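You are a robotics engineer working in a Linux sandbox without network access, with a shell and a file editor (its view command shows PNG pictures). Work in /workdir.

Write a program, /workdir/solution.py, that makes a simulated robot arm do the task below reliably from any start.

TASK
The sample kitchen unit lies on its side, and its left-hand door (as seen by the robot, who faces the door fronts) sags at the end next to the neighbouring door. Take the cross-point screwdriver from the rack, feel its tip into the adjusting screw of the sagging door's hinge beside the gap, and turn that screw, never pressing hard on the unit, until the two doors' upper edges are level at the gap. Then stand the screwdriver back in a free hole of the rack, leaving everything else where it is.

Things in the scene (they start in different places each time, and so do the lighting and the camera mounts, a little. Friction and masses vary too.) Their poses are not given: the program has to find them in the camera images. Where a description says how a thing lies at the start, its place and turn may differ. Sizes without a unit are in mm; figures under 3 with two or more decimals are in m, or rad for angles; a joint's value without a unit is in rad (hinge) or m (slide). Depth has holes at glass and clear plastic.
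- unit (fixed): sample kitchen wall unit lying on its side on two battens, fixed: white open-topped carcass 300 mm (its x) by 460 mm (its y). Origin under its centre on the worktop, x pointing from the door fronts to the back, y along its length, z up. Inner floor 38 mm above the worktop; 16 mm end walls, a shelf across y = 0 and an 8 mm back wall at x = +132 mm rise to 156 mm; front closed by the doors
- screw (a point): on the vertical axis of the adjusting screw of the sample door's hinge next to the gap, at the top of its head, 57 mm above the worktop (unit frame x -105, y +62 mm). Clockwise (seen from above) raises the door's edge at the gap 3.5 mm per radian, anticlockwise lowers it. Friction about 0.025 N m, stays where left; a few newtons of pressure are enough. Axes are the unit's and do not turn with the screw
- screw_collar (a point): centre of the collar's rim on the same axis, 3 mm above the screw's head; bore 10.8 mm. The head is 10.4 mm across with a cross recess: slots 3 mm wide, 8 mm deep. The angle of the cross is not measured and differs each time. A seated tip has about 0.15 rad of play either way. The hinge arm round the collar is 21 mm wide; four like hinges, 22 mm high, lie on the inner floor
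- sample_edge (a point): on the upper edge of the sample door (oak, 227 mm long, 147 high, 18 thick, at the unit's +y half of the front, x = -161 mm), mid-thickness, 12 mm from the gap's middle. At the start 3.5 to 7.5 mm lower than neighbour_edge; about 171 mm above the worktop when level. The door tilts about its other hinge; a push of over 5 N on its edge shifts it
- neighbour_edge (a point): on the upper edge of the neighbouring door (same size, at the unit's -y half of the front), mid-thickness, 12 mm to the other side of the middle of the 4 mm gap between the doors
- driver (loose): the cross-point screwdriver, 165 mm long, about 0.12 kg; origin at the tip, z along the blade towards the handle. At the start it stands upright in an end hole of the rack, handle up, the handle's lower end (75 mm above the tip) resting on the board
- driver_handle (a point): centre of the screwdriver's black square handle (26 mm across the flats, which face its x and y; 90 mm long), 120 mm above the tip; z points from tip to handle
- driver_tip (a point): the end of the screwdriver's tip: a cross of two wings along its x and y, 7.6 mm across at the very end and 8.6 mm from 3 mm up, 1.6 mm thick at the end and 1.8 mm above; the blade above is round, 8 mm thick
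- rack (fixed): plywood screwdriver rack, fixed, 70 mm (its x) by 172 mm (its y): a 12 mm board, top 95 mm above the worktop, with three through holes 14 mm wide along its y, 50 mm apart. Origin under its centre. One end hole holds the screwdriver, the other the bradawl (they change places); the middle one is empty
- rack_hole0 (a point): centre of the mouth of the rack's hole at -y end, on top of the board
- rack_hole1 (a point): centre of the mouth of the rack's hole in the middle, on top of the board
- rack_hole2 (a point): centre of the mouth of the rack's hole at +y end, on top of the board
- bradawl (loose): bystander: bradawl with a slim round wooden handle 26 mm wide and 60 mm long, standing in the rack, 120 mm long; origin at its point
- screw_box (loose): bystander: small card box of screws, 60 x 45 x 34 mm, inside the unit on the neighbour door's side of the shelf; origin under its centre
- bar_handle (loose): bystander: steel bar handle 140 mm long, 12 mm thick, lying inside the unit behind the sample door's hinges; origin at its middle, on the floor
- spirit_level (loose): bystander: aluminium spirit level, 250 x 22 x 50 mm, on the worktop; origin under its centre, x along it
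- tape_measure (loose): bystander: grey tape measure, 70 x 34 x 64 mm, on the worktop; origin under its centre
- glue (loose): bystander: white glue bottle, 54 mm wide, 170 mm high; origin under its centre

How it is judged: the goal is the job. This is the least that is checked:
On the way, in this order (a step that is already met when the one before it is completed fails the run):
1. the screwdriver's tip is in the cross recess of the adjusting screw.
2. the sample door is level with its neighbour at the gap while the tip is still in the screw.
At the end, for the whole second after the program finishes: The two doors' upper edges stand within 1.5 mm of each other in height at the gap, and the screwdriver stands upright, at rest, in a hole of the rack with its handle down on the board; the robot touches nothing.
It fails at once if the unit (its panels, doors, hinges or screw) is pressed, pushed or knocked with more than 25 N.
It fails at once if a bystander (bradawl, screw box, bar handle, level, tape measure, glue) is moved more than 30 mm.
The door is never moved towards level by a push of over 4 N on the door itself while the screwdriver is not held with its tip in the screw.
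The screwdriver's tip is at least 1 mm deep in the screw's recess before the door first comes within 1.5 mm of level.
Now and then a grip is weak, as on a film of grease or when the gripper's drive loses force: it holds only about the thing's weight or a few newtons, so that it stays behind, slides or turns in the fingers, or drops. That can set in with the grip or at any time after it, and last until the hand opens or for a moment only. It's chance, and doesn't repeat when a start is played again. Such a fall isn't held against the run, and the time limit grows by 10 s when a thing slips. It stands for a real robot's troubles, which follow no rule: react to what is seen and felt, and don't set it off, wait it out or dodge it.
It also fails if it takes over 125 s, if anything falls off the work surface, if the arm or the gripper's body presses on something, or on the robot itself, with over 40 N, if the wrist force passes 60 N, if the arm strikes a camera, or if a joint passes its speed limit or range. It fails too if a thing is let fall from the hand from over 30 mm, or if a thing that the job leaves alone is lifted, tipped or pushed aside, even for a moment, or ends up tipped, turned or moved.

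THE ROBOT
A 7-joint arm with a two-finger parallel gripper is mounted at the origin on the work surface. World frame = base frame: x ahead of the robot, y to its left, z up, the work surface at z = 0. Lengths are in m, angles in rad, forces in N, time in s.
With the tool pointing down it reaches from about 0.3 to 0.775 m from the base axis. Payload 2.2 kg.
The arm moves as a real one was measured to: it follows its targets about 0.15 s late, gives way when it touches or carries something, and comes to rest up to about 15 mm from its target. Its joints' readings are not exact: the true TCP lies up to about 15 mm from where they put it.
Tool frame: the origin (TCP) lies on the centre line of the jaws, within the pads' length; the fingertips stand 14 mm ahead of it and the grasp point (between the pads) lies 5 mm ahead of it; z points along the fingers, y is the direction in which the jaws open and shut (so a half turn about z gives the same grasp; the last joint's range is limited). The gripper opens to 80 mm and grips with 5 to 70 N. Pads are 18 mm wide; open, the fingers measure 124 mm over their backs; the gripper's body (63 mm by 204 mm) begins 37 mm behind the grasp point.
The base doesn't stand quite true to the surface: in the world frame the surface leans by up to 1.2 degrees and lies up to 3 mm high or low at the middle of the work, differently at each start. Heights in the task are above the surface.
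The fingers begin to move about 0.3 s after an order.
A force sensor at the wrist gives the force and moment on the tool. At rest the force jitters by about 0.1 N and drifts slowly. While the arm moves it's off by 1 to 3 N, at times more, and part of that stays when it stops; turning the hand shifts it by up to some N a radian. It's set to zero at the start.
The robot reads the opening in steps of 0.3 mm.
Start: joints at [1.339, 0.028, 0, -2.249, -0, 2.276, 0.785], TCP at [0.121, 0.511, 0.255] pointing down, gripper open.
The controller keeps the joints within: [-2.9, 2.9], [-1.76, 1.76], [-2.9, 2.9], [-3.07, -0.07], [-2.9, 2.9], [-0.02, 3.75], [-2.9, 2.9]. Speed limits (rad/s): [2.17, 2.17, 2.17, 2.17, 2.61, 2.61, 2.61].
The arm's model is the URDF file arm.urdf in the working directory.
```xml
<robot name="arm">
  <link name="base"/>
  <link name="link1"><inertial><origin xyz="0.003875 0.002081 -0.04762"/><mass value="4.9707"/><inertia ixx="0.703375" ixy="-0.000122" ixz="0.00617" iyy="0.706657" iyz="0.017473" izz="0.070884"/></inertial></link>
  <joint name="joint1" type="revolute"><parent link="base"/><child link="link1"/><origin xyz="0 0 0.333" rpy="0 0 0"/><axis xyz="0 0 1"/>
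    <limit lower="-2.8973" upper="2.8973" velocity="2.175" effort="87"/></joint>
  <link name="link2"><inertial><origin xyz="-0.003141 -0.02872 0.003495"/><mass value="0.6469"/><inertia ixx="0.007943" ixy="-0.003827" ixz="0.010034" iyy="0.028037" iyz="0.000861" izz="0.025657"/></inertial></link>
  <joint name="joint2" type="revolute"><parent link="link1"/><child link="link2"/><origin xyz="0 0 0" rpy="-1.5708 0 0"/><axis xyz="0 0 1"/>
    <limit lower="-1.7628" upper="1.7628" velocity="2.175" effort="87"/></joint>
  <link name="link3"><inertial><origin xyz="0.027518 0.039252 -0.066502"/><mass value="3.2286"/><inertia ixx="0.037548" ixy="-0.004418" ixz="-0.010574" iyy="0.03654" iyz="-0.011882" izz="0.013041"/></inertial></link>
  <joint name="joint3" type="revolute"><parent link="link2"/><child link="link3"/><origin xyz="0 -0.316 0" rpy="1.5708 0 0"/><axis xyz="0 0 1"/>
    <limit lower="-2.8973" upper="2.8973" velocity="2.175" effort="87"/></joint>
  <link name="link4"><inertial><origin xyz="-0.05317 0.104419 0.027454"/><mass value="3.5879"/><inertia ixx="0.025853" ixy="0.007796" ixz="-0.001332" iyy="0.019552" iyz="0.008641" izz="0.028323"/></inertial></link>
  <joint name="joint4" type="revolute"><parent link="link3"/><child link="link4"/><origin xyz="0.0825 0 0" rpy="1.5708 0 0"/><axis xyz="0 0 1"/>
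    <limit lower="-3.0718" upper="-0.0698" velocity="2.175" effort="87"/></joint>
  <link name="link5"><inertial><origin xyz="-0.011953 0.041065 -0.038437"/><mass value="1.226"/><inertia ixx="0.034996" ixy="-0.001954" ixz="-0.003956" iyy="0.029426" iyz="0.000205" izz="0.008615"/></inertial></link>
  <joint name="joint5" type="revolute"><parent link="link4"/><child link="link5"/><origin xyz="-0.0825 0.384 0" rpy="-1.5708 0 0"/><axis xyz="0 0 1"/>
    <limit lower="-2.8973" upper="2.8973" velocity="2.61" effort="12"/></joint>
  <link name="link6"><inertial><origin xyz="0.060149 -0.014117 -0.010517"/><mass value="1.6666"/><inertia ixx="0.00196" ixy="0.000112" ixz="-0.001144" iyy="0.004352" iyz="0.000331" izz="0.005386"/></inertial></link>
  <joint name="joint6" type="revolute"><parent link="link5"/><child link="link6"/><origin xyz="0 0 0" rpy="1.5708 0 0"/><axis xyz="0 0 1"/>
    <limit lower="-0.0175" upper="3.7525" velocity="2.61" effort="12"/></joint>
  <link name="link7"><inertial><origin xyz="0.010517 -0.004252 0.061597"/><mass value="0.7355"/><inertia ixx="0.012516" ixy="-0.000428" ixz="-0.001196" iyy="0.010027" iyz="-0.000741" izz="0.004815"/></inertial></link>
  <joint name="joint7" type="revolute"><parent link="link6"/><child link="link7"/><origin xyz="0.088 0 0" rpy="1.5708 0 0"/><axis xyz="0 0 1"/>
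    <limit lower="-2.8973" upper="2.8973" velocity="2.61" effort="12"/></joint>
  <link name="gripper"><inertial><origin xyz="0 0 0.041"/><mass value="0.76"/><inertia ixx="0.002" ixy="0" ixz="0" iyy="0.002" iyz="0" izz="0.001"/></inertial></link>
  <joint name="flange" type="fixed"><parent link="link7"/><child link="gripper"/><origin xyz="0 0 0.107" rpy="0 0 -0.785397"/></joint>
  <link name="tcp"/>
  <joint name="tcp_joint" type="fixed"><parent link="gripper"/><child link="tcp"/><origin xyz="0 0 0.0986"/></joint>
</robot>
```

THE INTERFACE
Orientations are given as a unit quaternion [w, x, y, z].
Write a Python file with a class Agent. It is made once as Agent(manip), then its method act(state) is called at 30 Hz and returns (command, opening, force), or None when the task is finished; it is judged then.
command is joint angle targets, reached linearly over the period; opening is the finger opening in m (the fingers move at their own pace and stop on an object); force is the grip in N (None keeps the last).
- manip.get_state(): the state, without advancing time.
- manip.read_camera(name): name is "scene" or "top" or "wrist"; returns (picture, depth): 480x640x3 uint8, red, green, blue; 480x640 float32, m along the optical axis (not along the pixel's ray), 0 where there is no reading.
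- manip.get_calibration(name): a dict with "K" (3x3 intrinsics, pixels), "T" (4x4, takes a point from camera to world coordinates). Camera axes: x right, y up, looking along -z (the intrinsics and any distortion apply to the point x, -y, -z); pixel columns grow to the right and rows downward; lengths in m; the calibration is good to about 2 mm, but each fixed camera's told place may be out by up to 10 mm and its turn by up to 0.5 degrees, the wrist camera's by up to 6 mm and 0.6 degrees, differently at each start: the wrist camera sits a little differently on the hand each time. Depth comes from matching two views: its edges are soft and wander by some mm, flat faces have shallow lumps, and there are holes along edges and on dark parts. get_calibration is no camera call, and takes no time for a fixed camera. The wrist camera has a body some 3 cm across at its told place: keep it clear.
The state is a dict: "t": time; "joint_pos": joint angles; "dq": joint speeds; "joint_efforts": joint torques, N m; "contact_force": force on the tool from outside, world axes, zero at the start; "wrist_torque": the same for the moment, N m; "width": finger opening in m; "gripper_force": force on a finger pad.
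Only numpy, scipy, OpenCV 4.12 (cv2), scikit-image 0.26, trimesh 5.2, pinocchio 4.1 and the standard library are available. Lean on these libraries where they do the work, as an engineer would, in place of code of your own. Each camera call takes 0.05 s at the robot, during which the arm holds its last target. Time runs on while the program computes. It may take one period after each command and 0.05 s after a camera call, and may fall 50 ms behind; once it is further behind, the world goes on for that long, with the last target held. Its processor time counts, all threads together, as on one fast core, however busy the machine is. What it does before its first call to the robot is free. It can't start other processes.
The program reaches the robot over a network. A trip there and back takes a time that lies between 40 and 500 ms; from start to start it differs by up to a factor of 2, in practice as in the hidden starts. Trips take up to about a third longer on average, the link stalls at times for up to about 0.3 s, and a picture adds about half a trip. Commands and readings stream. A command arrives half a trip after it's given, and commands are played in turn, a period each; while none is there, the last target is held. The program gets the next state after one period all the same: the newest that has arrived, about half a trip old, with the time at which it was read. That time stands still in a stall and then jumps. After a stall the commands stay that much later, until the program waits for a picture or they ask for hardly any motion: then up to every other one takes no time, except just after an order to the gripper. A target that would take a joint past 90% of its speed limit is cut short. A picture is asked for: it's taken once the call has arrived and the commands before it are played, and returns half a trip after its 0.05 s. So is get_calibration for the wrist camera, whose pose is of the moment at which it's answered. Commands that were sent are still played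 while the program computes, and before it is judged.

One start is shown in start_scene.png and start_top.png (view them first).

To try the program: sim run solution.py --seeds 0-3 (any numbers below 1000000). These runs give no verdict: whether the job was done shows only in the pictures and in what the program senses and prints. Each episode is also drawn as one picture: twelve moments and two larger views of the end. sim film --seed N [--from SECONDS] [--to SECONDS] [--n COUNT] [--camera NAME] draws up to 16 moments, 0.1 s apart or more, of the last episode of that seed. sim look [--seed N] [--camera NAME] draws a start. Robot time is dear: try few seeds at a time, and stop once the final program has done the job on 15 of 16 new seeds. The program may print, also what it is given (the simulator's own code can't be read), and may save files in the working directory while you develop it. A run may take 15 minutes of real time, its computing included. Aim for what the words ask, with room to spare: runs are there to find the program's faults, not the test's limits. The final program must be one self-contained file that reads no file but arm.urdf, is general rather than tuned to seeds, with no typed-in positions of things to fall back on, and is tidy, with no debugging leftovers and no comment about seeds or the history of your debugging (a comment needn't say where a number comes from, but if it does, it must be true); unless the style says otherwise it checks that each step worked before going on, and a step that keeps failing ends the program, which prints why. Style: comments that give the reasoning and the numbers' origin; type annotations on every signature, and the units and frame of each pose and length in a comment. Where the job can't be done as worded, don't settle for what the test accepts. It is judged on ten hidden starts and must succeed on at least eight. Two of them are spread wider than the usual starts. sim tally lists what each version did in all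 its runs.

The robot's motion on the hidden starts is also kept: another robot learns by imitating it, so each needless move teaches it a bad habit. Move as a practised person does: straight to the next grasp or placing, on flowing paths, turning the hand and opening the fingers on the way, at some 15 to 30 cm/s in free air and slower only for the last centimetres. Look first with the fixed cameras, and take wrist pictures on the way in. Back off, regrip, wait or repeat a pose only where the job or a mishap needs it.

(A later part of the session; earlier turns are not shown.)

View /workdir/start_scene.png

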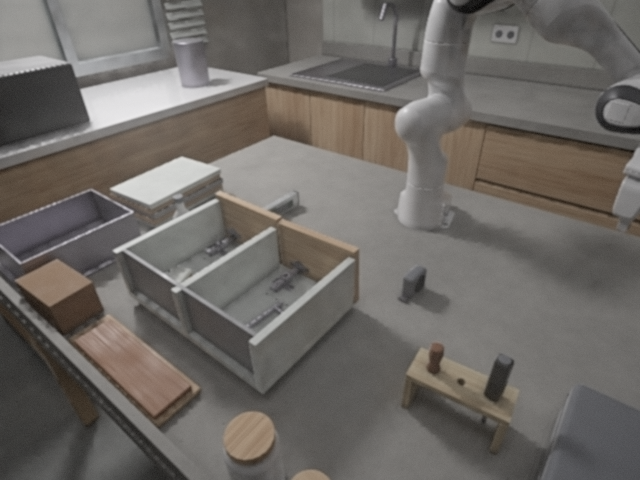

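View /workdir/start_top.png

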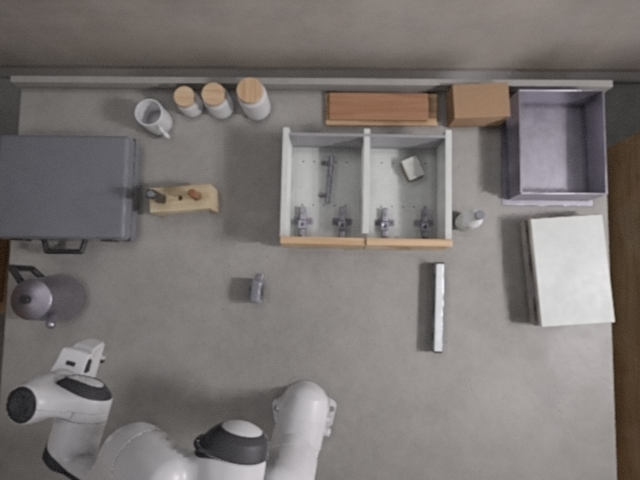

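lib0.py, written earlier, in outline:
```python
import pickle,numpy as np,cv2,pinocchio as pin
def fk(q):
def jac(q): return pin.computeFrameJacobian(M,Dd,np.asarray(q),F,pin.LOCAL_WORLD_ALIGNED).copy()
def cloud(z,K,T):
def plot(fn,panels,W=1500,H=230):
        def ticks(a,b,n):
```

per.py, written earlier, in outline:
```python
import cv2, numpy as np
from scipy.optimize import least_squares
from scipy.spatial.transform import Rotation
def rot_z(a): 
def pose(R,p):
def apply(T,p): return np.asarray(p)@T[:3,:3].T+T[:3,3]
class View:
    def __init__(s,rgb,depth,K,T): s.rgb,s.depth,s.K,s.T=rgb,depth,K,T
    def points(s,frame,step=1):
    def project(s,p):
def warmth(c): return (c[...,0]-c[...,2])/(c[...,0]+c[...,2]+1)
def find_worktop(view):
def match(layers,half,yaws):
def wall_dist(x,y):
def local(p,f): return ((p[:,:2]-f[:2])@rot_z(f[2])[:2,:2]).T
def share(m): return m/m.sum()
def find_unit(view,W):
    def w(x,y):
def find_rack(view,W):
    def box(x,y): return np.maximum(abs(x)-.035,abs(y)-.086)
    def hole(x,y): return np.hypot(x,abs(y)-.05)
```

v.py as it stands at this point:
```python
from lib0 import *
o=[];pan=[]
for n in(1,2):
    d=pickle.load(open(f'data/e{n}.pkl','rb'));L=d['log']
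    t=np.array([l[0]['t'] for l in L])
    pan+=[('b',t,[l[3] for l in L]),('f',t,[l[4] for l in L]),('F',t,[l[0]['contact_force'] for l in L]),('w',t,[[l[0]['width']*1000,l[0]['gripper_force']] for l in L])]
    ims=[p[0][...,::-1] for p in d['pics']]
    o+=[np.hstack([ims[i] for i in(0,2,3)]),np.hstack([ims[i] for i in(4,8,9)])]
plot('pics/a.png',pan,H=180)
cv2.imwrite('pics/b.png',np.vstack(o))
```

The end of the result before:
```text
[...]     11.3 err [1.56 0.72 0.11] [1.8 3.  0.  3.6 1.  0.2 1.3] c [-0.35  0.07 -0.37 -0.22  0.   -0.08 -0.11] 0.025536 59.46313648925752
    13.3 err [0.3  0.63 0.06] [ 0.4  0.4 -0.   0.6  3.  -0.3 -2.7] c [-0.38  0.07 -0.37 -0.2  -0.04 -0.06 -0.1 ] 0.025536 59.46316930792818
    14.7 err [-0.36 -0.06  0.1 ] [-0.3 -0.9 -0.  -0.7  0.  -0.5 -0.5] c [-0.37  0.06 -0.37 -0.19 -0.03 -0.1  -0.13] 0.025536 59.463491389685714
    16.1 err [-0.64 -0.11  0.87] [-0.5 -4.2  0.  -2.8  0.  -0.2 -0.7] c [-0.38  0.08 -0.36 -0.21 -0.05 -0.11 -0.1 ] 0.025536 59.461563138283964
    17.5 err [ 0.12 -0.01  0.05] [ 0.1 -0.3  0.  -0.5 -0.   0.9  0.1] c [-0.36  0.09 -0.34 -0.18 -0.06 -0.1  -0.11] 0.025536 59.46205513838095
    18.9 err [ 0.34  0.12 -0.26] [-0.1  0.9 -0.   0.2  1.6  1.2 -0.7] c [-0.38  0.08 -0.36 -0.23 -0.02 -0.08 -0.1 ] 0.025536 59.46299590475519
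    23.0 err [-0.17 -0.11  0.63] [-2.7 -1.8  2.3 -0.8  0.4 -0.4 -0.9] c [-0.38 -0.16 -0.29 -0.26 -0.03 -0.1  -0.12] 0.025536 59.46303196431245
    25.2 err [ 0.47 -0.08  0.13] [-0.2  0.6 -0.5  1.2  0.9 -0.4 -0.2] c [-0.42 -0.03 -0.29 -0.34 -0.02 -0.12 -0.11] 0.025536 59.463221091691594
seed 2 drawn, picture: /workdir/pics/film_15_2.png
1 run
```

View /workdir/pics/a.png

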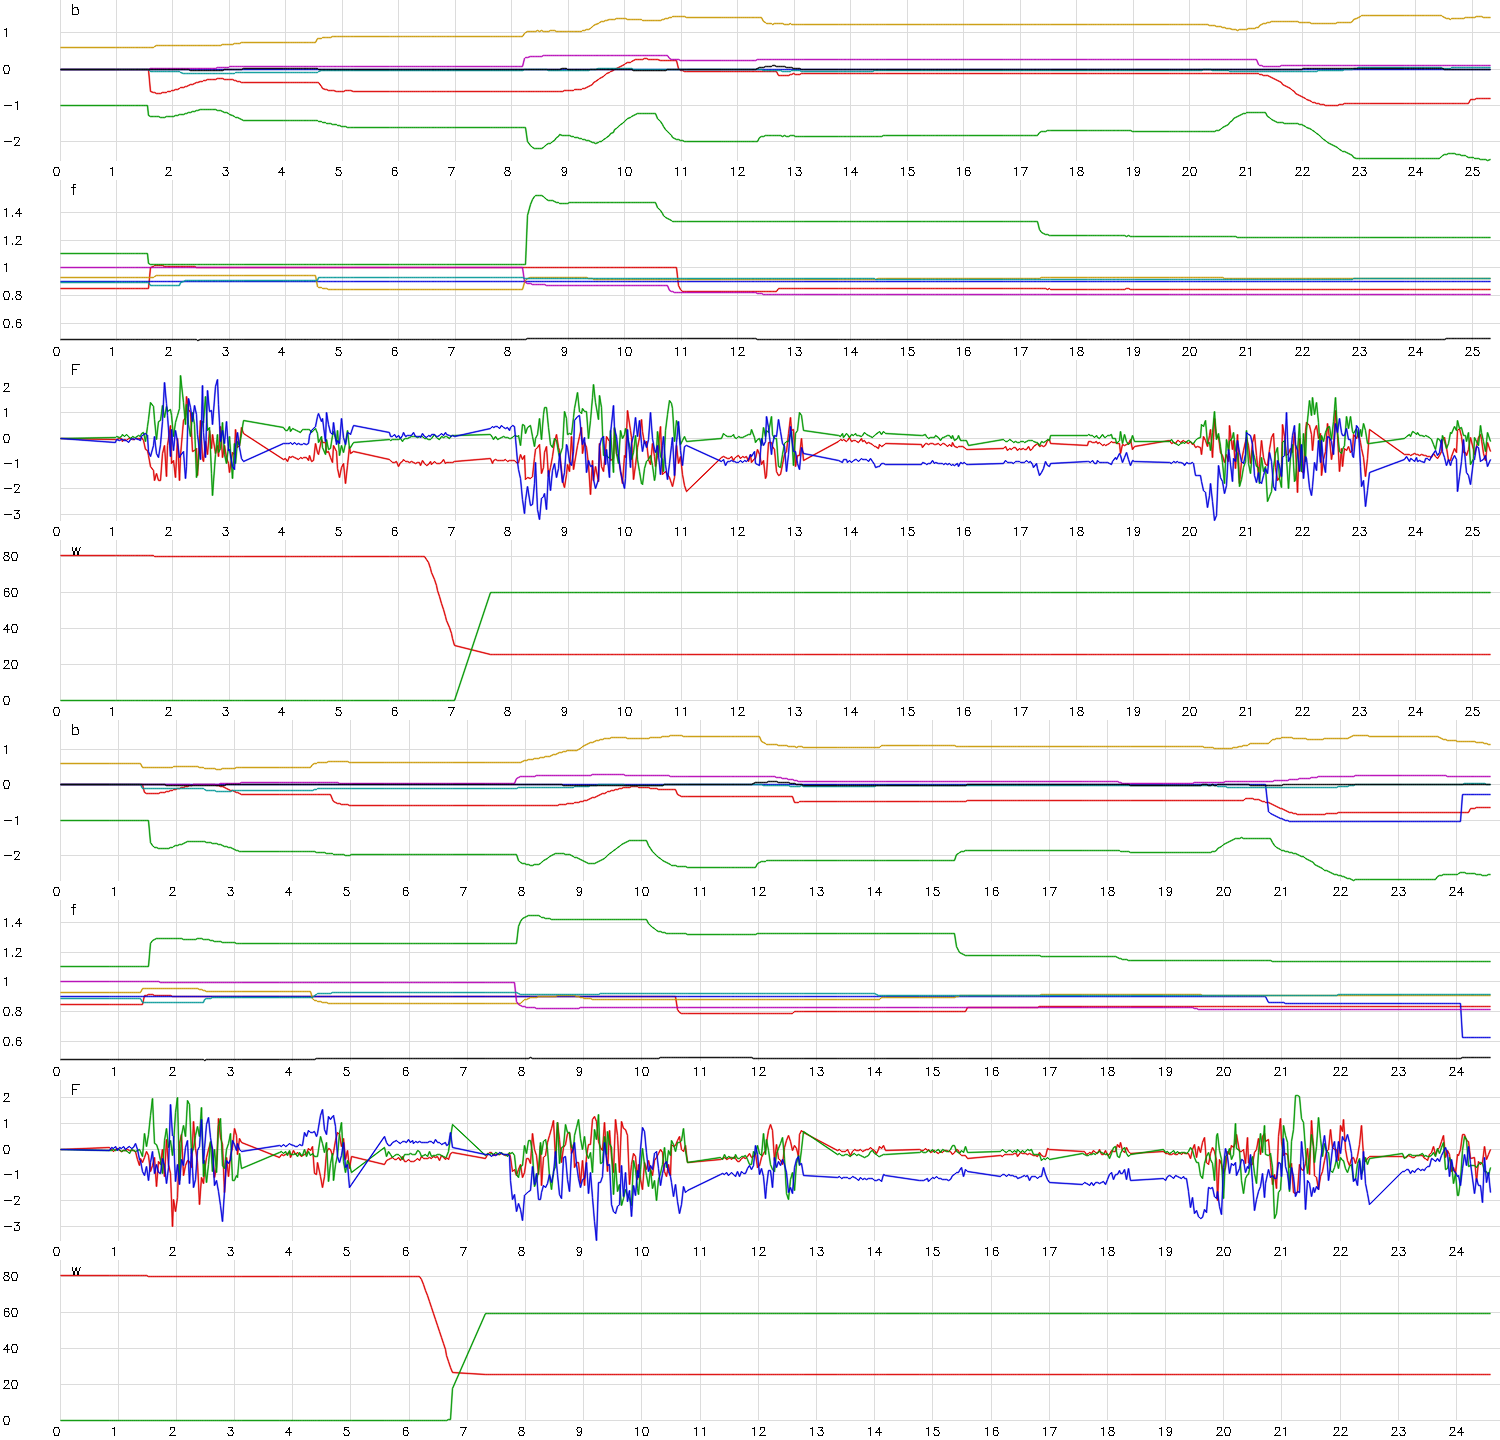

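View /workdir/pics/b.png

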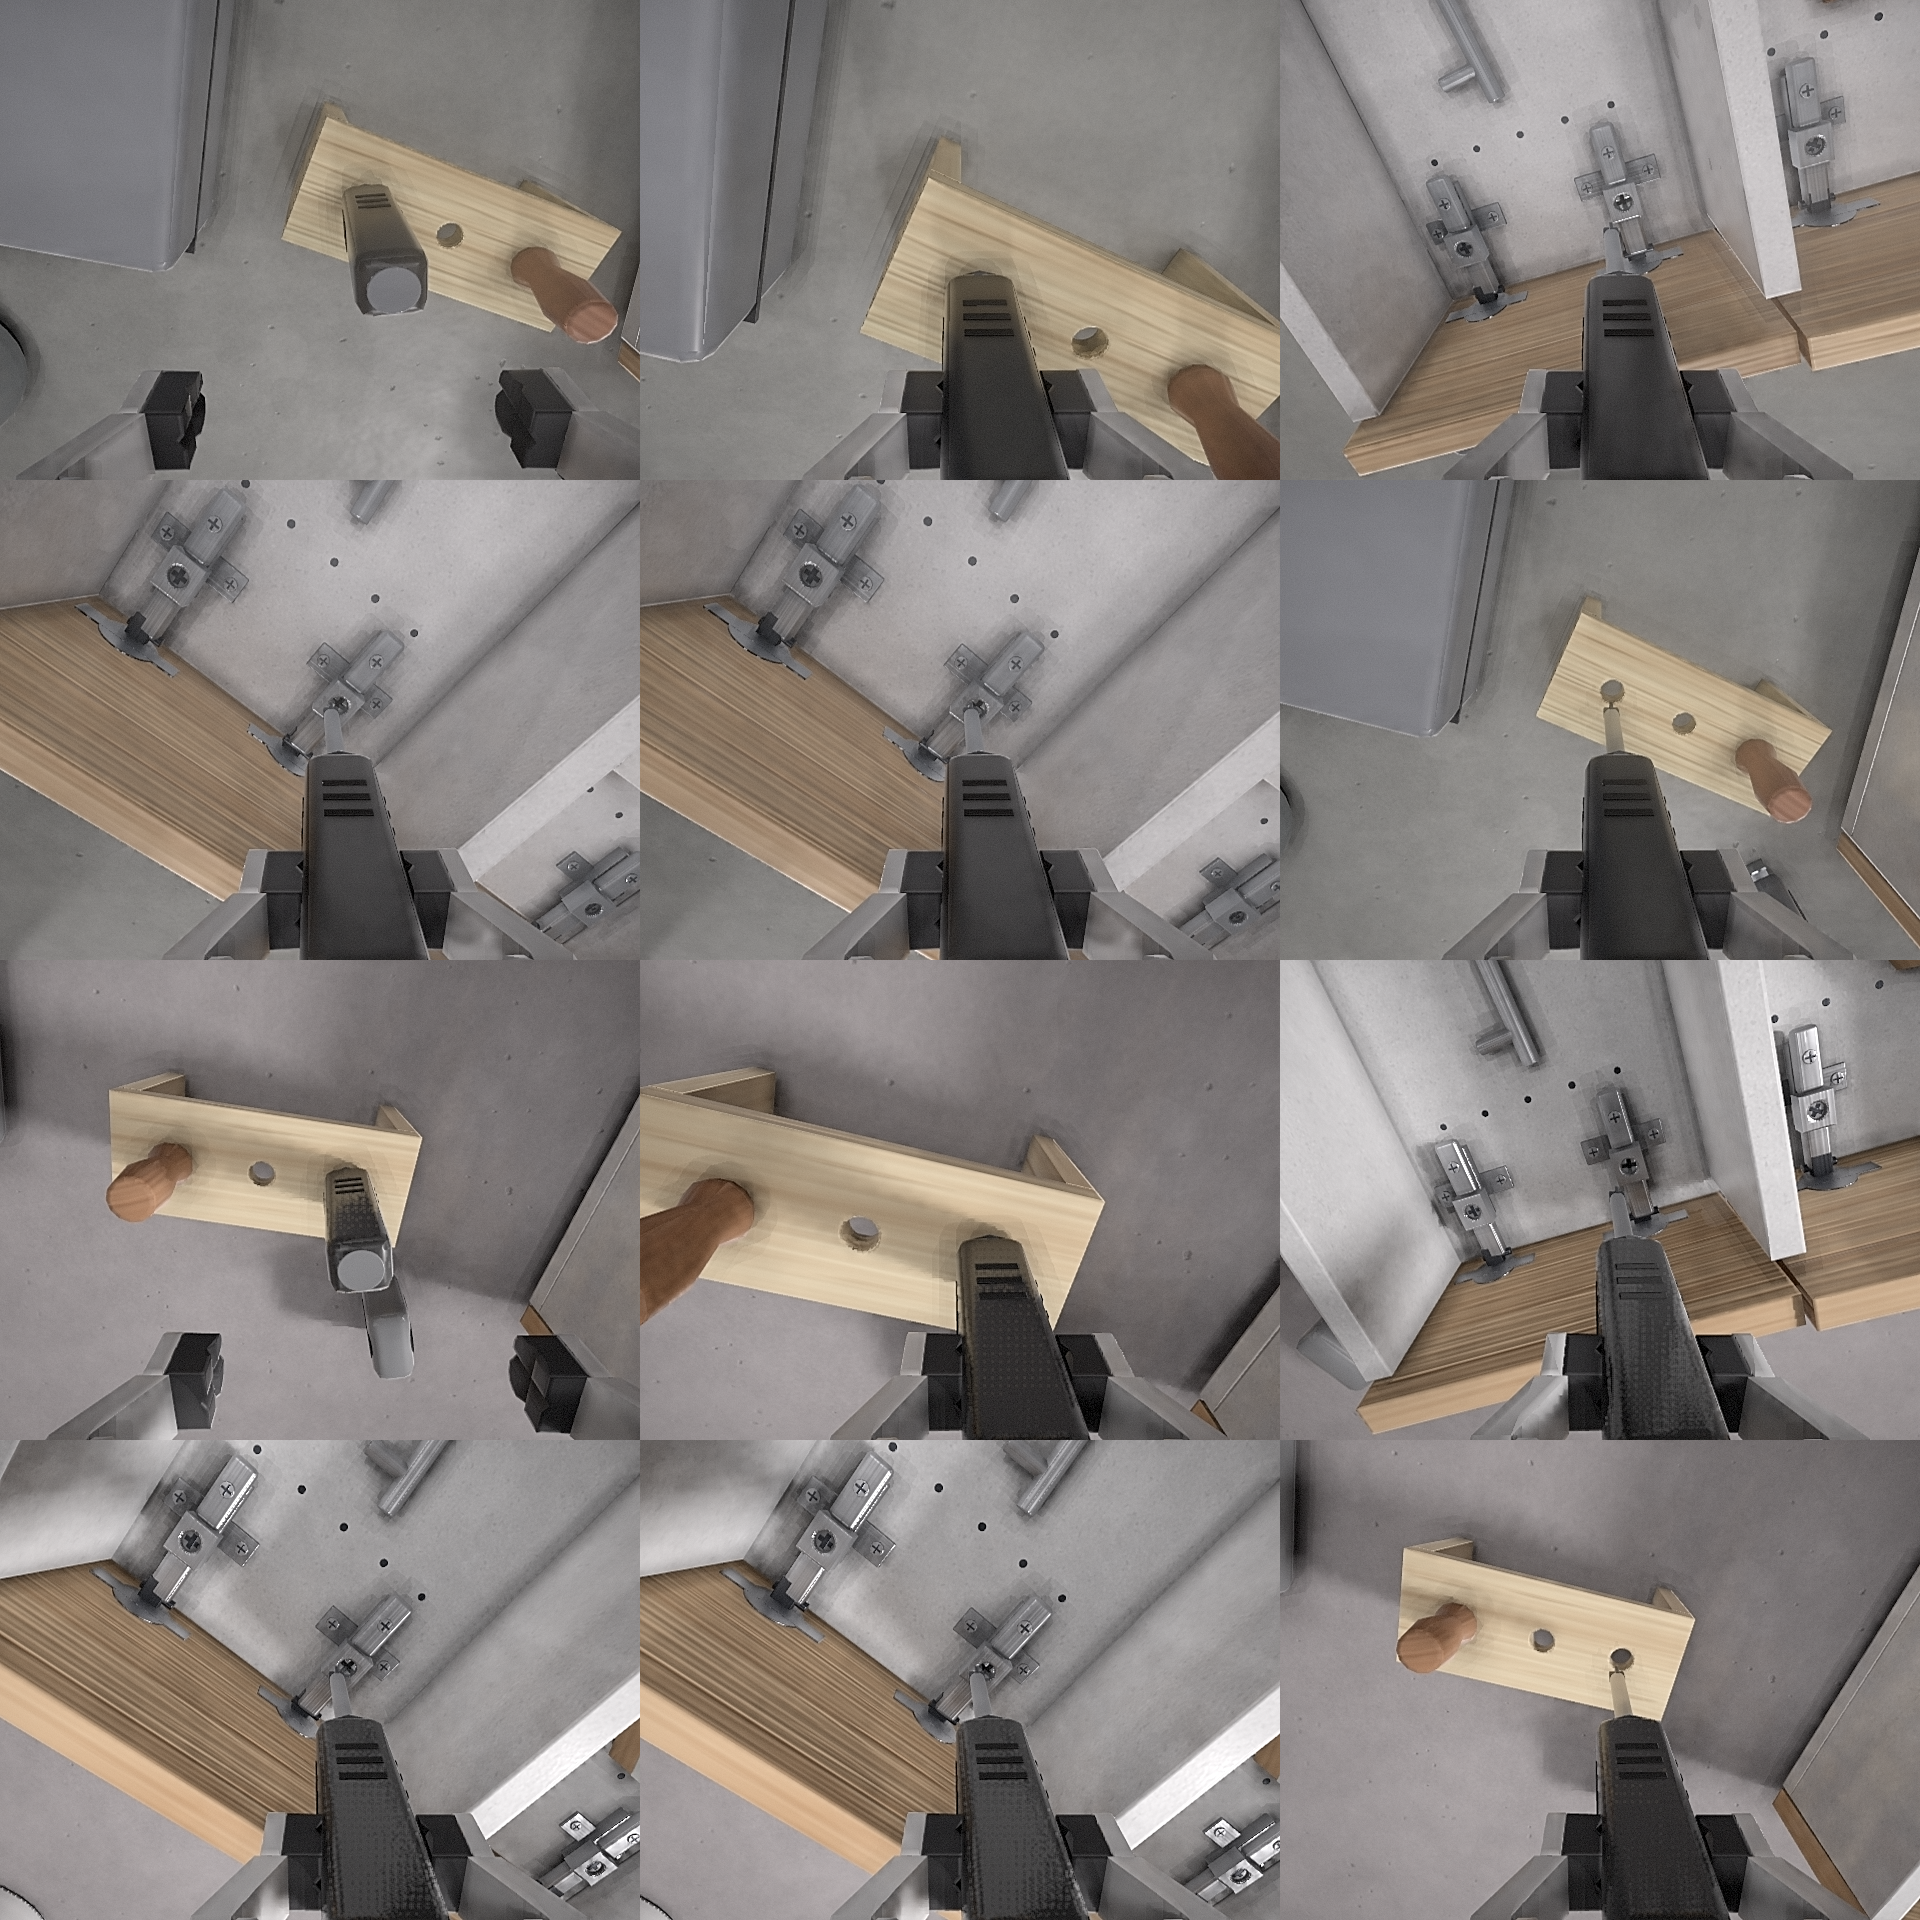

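```bash
cd /workdir; cat > v.py <<'E'
from lib0 import *
from per import *
rows=[]
for n in(1,2):
    d=pickle.load(open(f'data/e{n}.pkl','rb'));X=d['X'];o=[];o2=[]
    for k in(3,4,5,8,9):
        im,z,K,T=d['pics'][k];v=View(im,z,K,X);u=v.project([0,0,.139]).astype(int)
        sl=np.s_[u[1]-45:u[1]+45,u[0]-36:u[0]+36]
        a=cv2.resize(im[sl][...,::-1],None,fx=5,fy=5,interpolation=cv2.INTER_CUBIC)
        h=cv2.applyColorMap(np.clip((z[sl]-.17)/.12*255,0,255).astype(np.uint8),cv2.COLORMAP_TURBO);h[z[sl]==0]=0
        h=cv2.resize(h,None,fx=5,fy=5,interpolation=0);h[cv2.Canny(cv2.GaussianBlur(a,(0,0),3),10,22)>0]=255
        o.append(a);o2.append(h)
    rows+=[np.hstack(o),np.hstack(o2)]
cv2.imwrite('pics/a.png',np.vstack(rows))
rows=[]
for n in(1,2):
    d=pickle.load(open(f'data/e{n}.pkl','rb'));im,z,K,T=d['pics'][3];p,_=View(im,z,K,d['X']).points(np.eye(4));p=p[(abs(p[:,:2]).max(1)<.02)&(p[:,2]<.15)]
    b=p[p[:,2]>.07]
    rows.append(np.hstack([sc(p[abs(p[:,1])<.002],0,2,1,[0,0,.06],-.004,.004,3),sc(b,0,2,1,[0,0,.115],-.005,.005),sc(b,0,1,2,[0,0,.115],.08,.15,30)]))
cv2.imwrite('pics/b.png',np.vstack(rows))
E
python3 v.py
```

View /workdir/pics/a.png

View /workdir/pics/b.png

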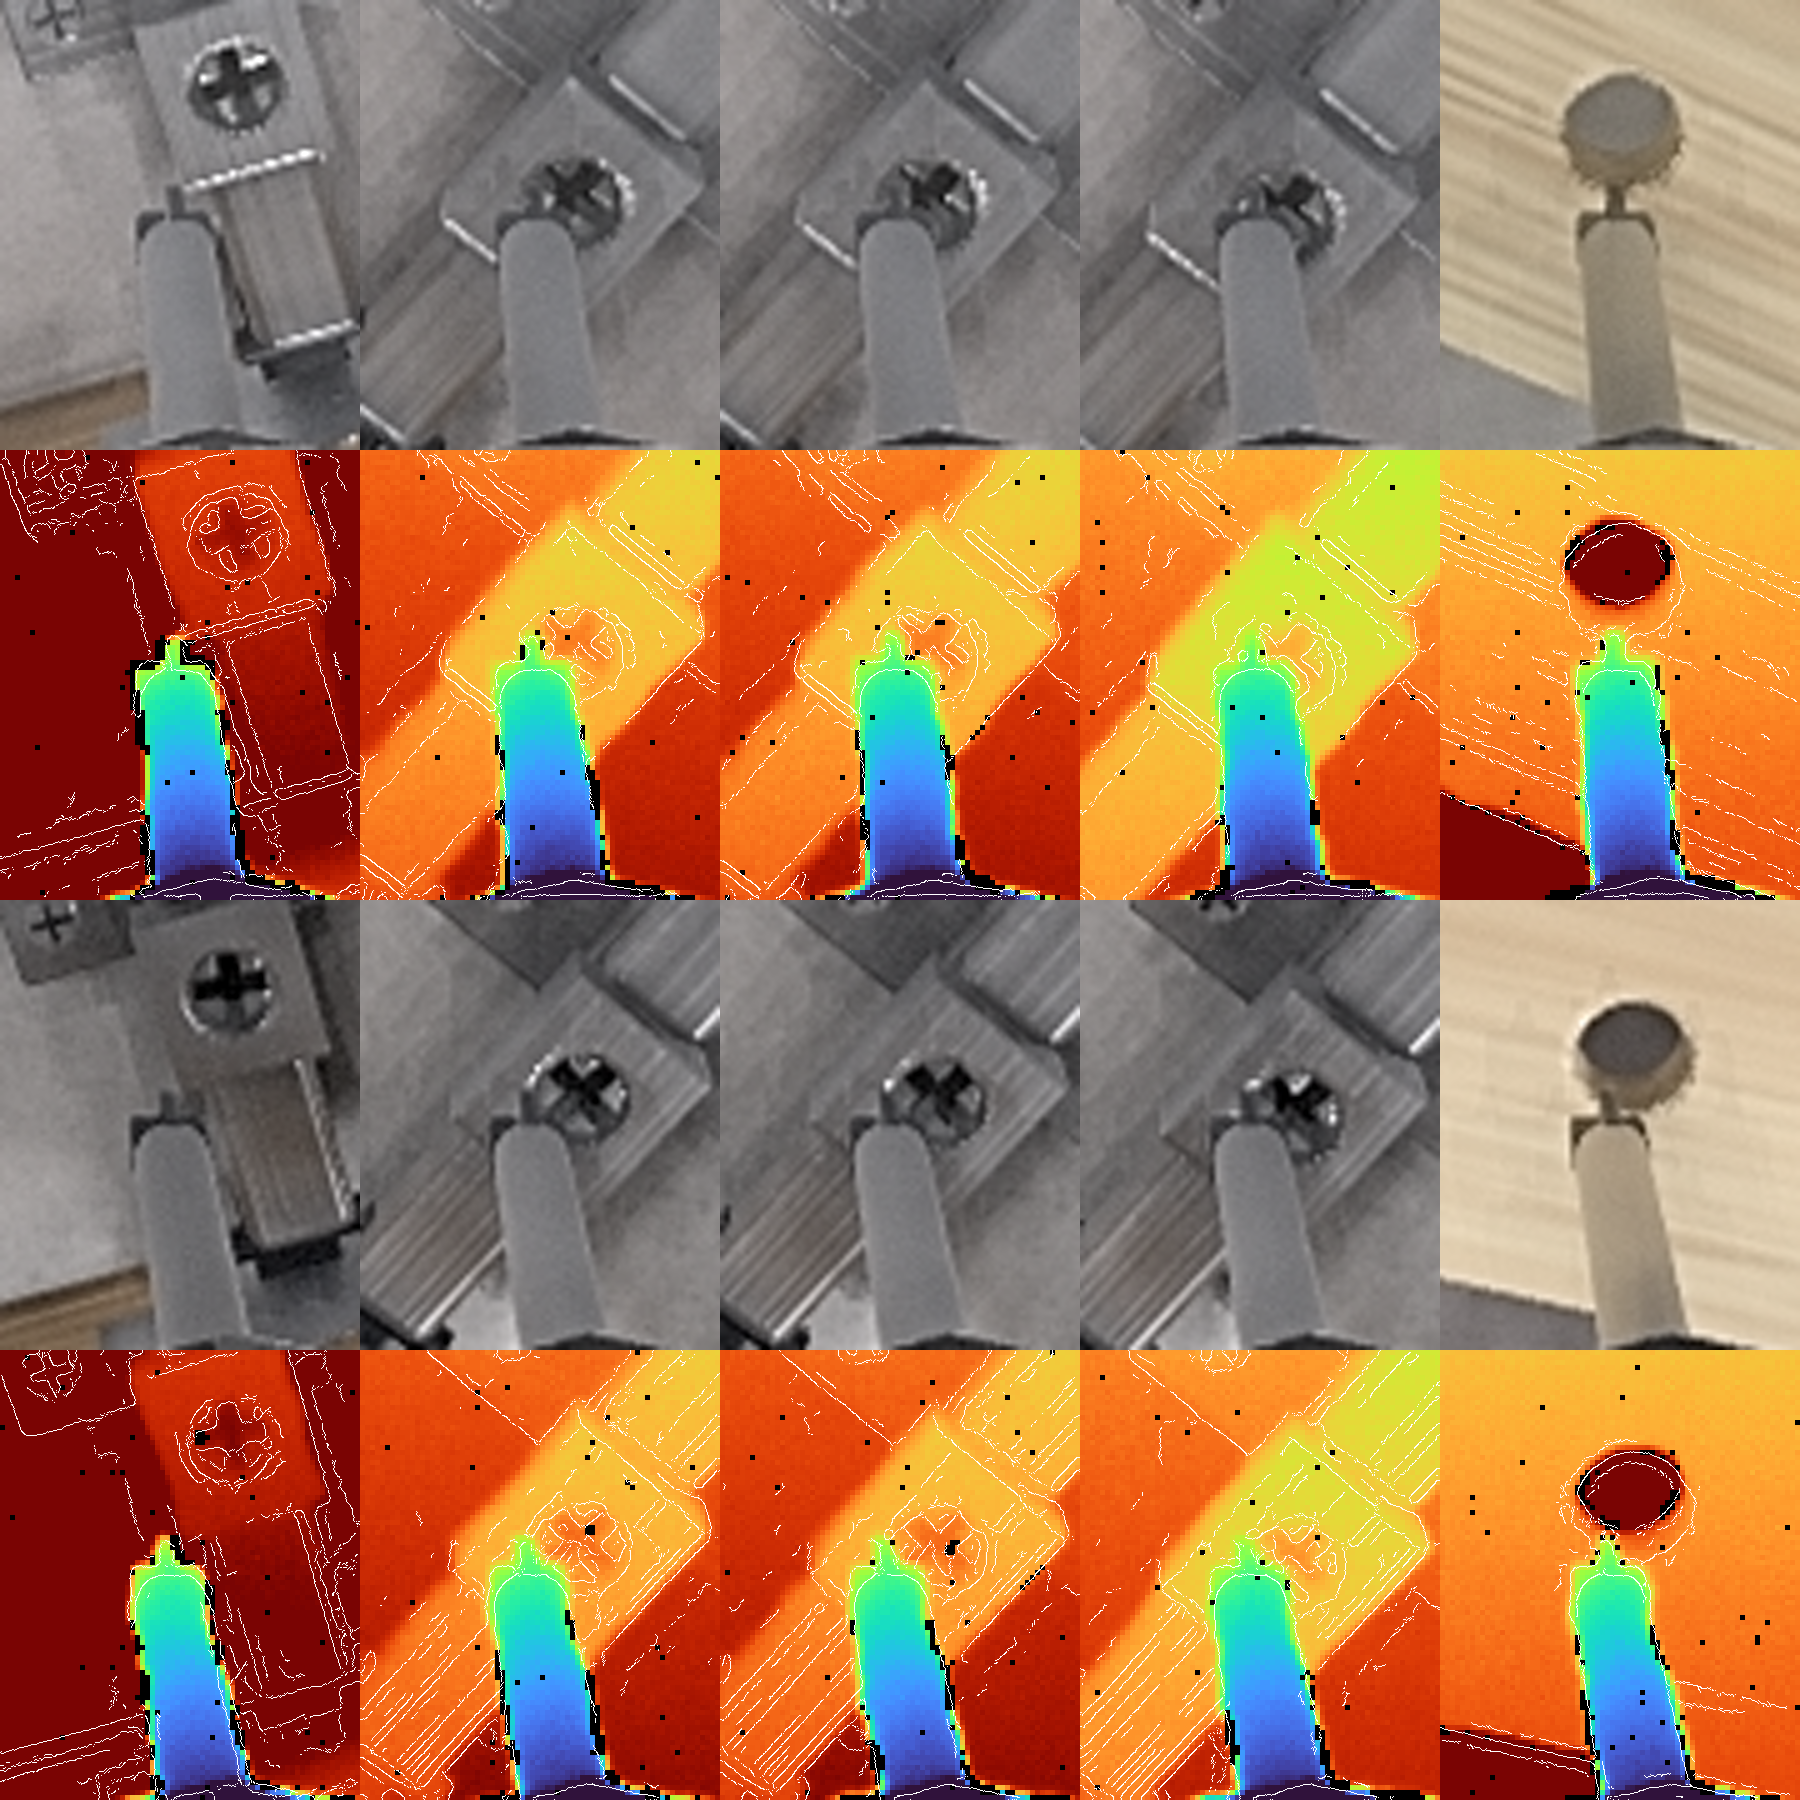

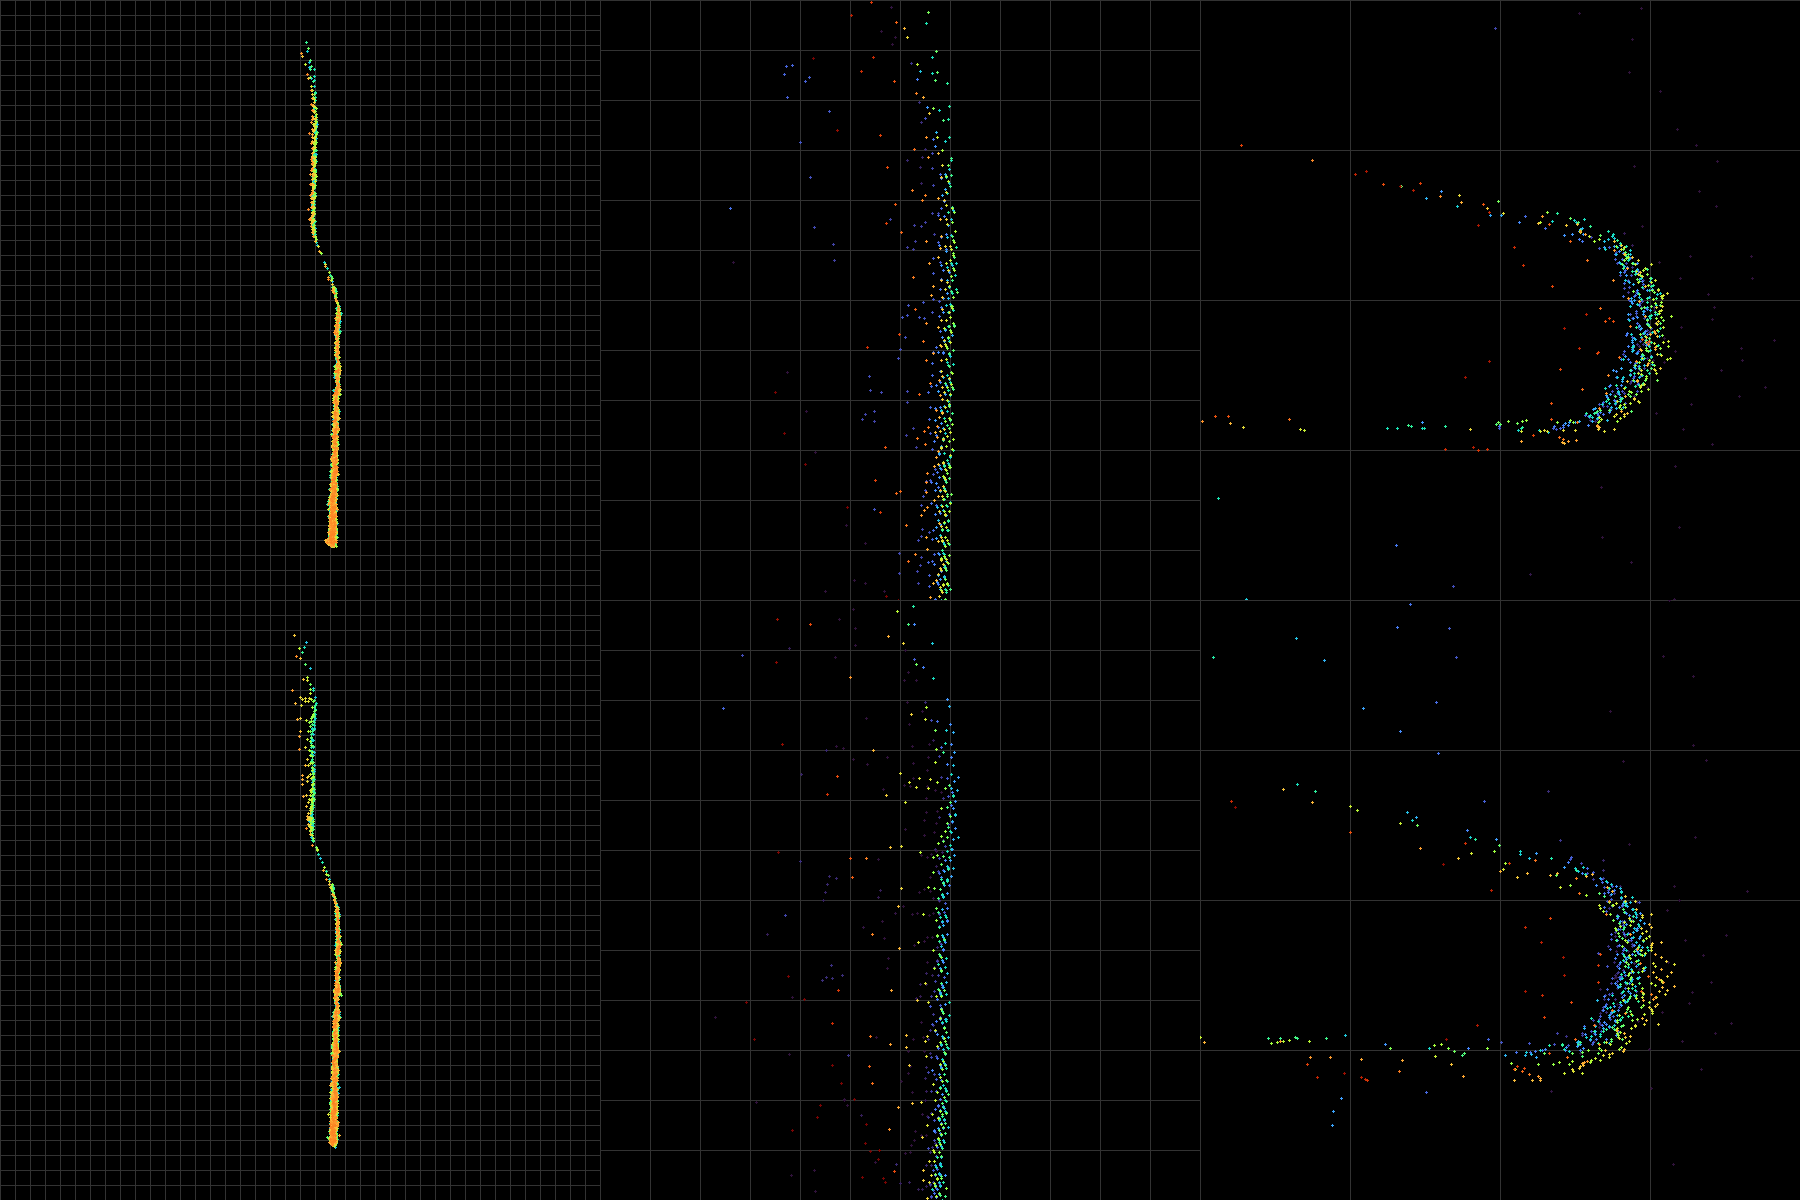

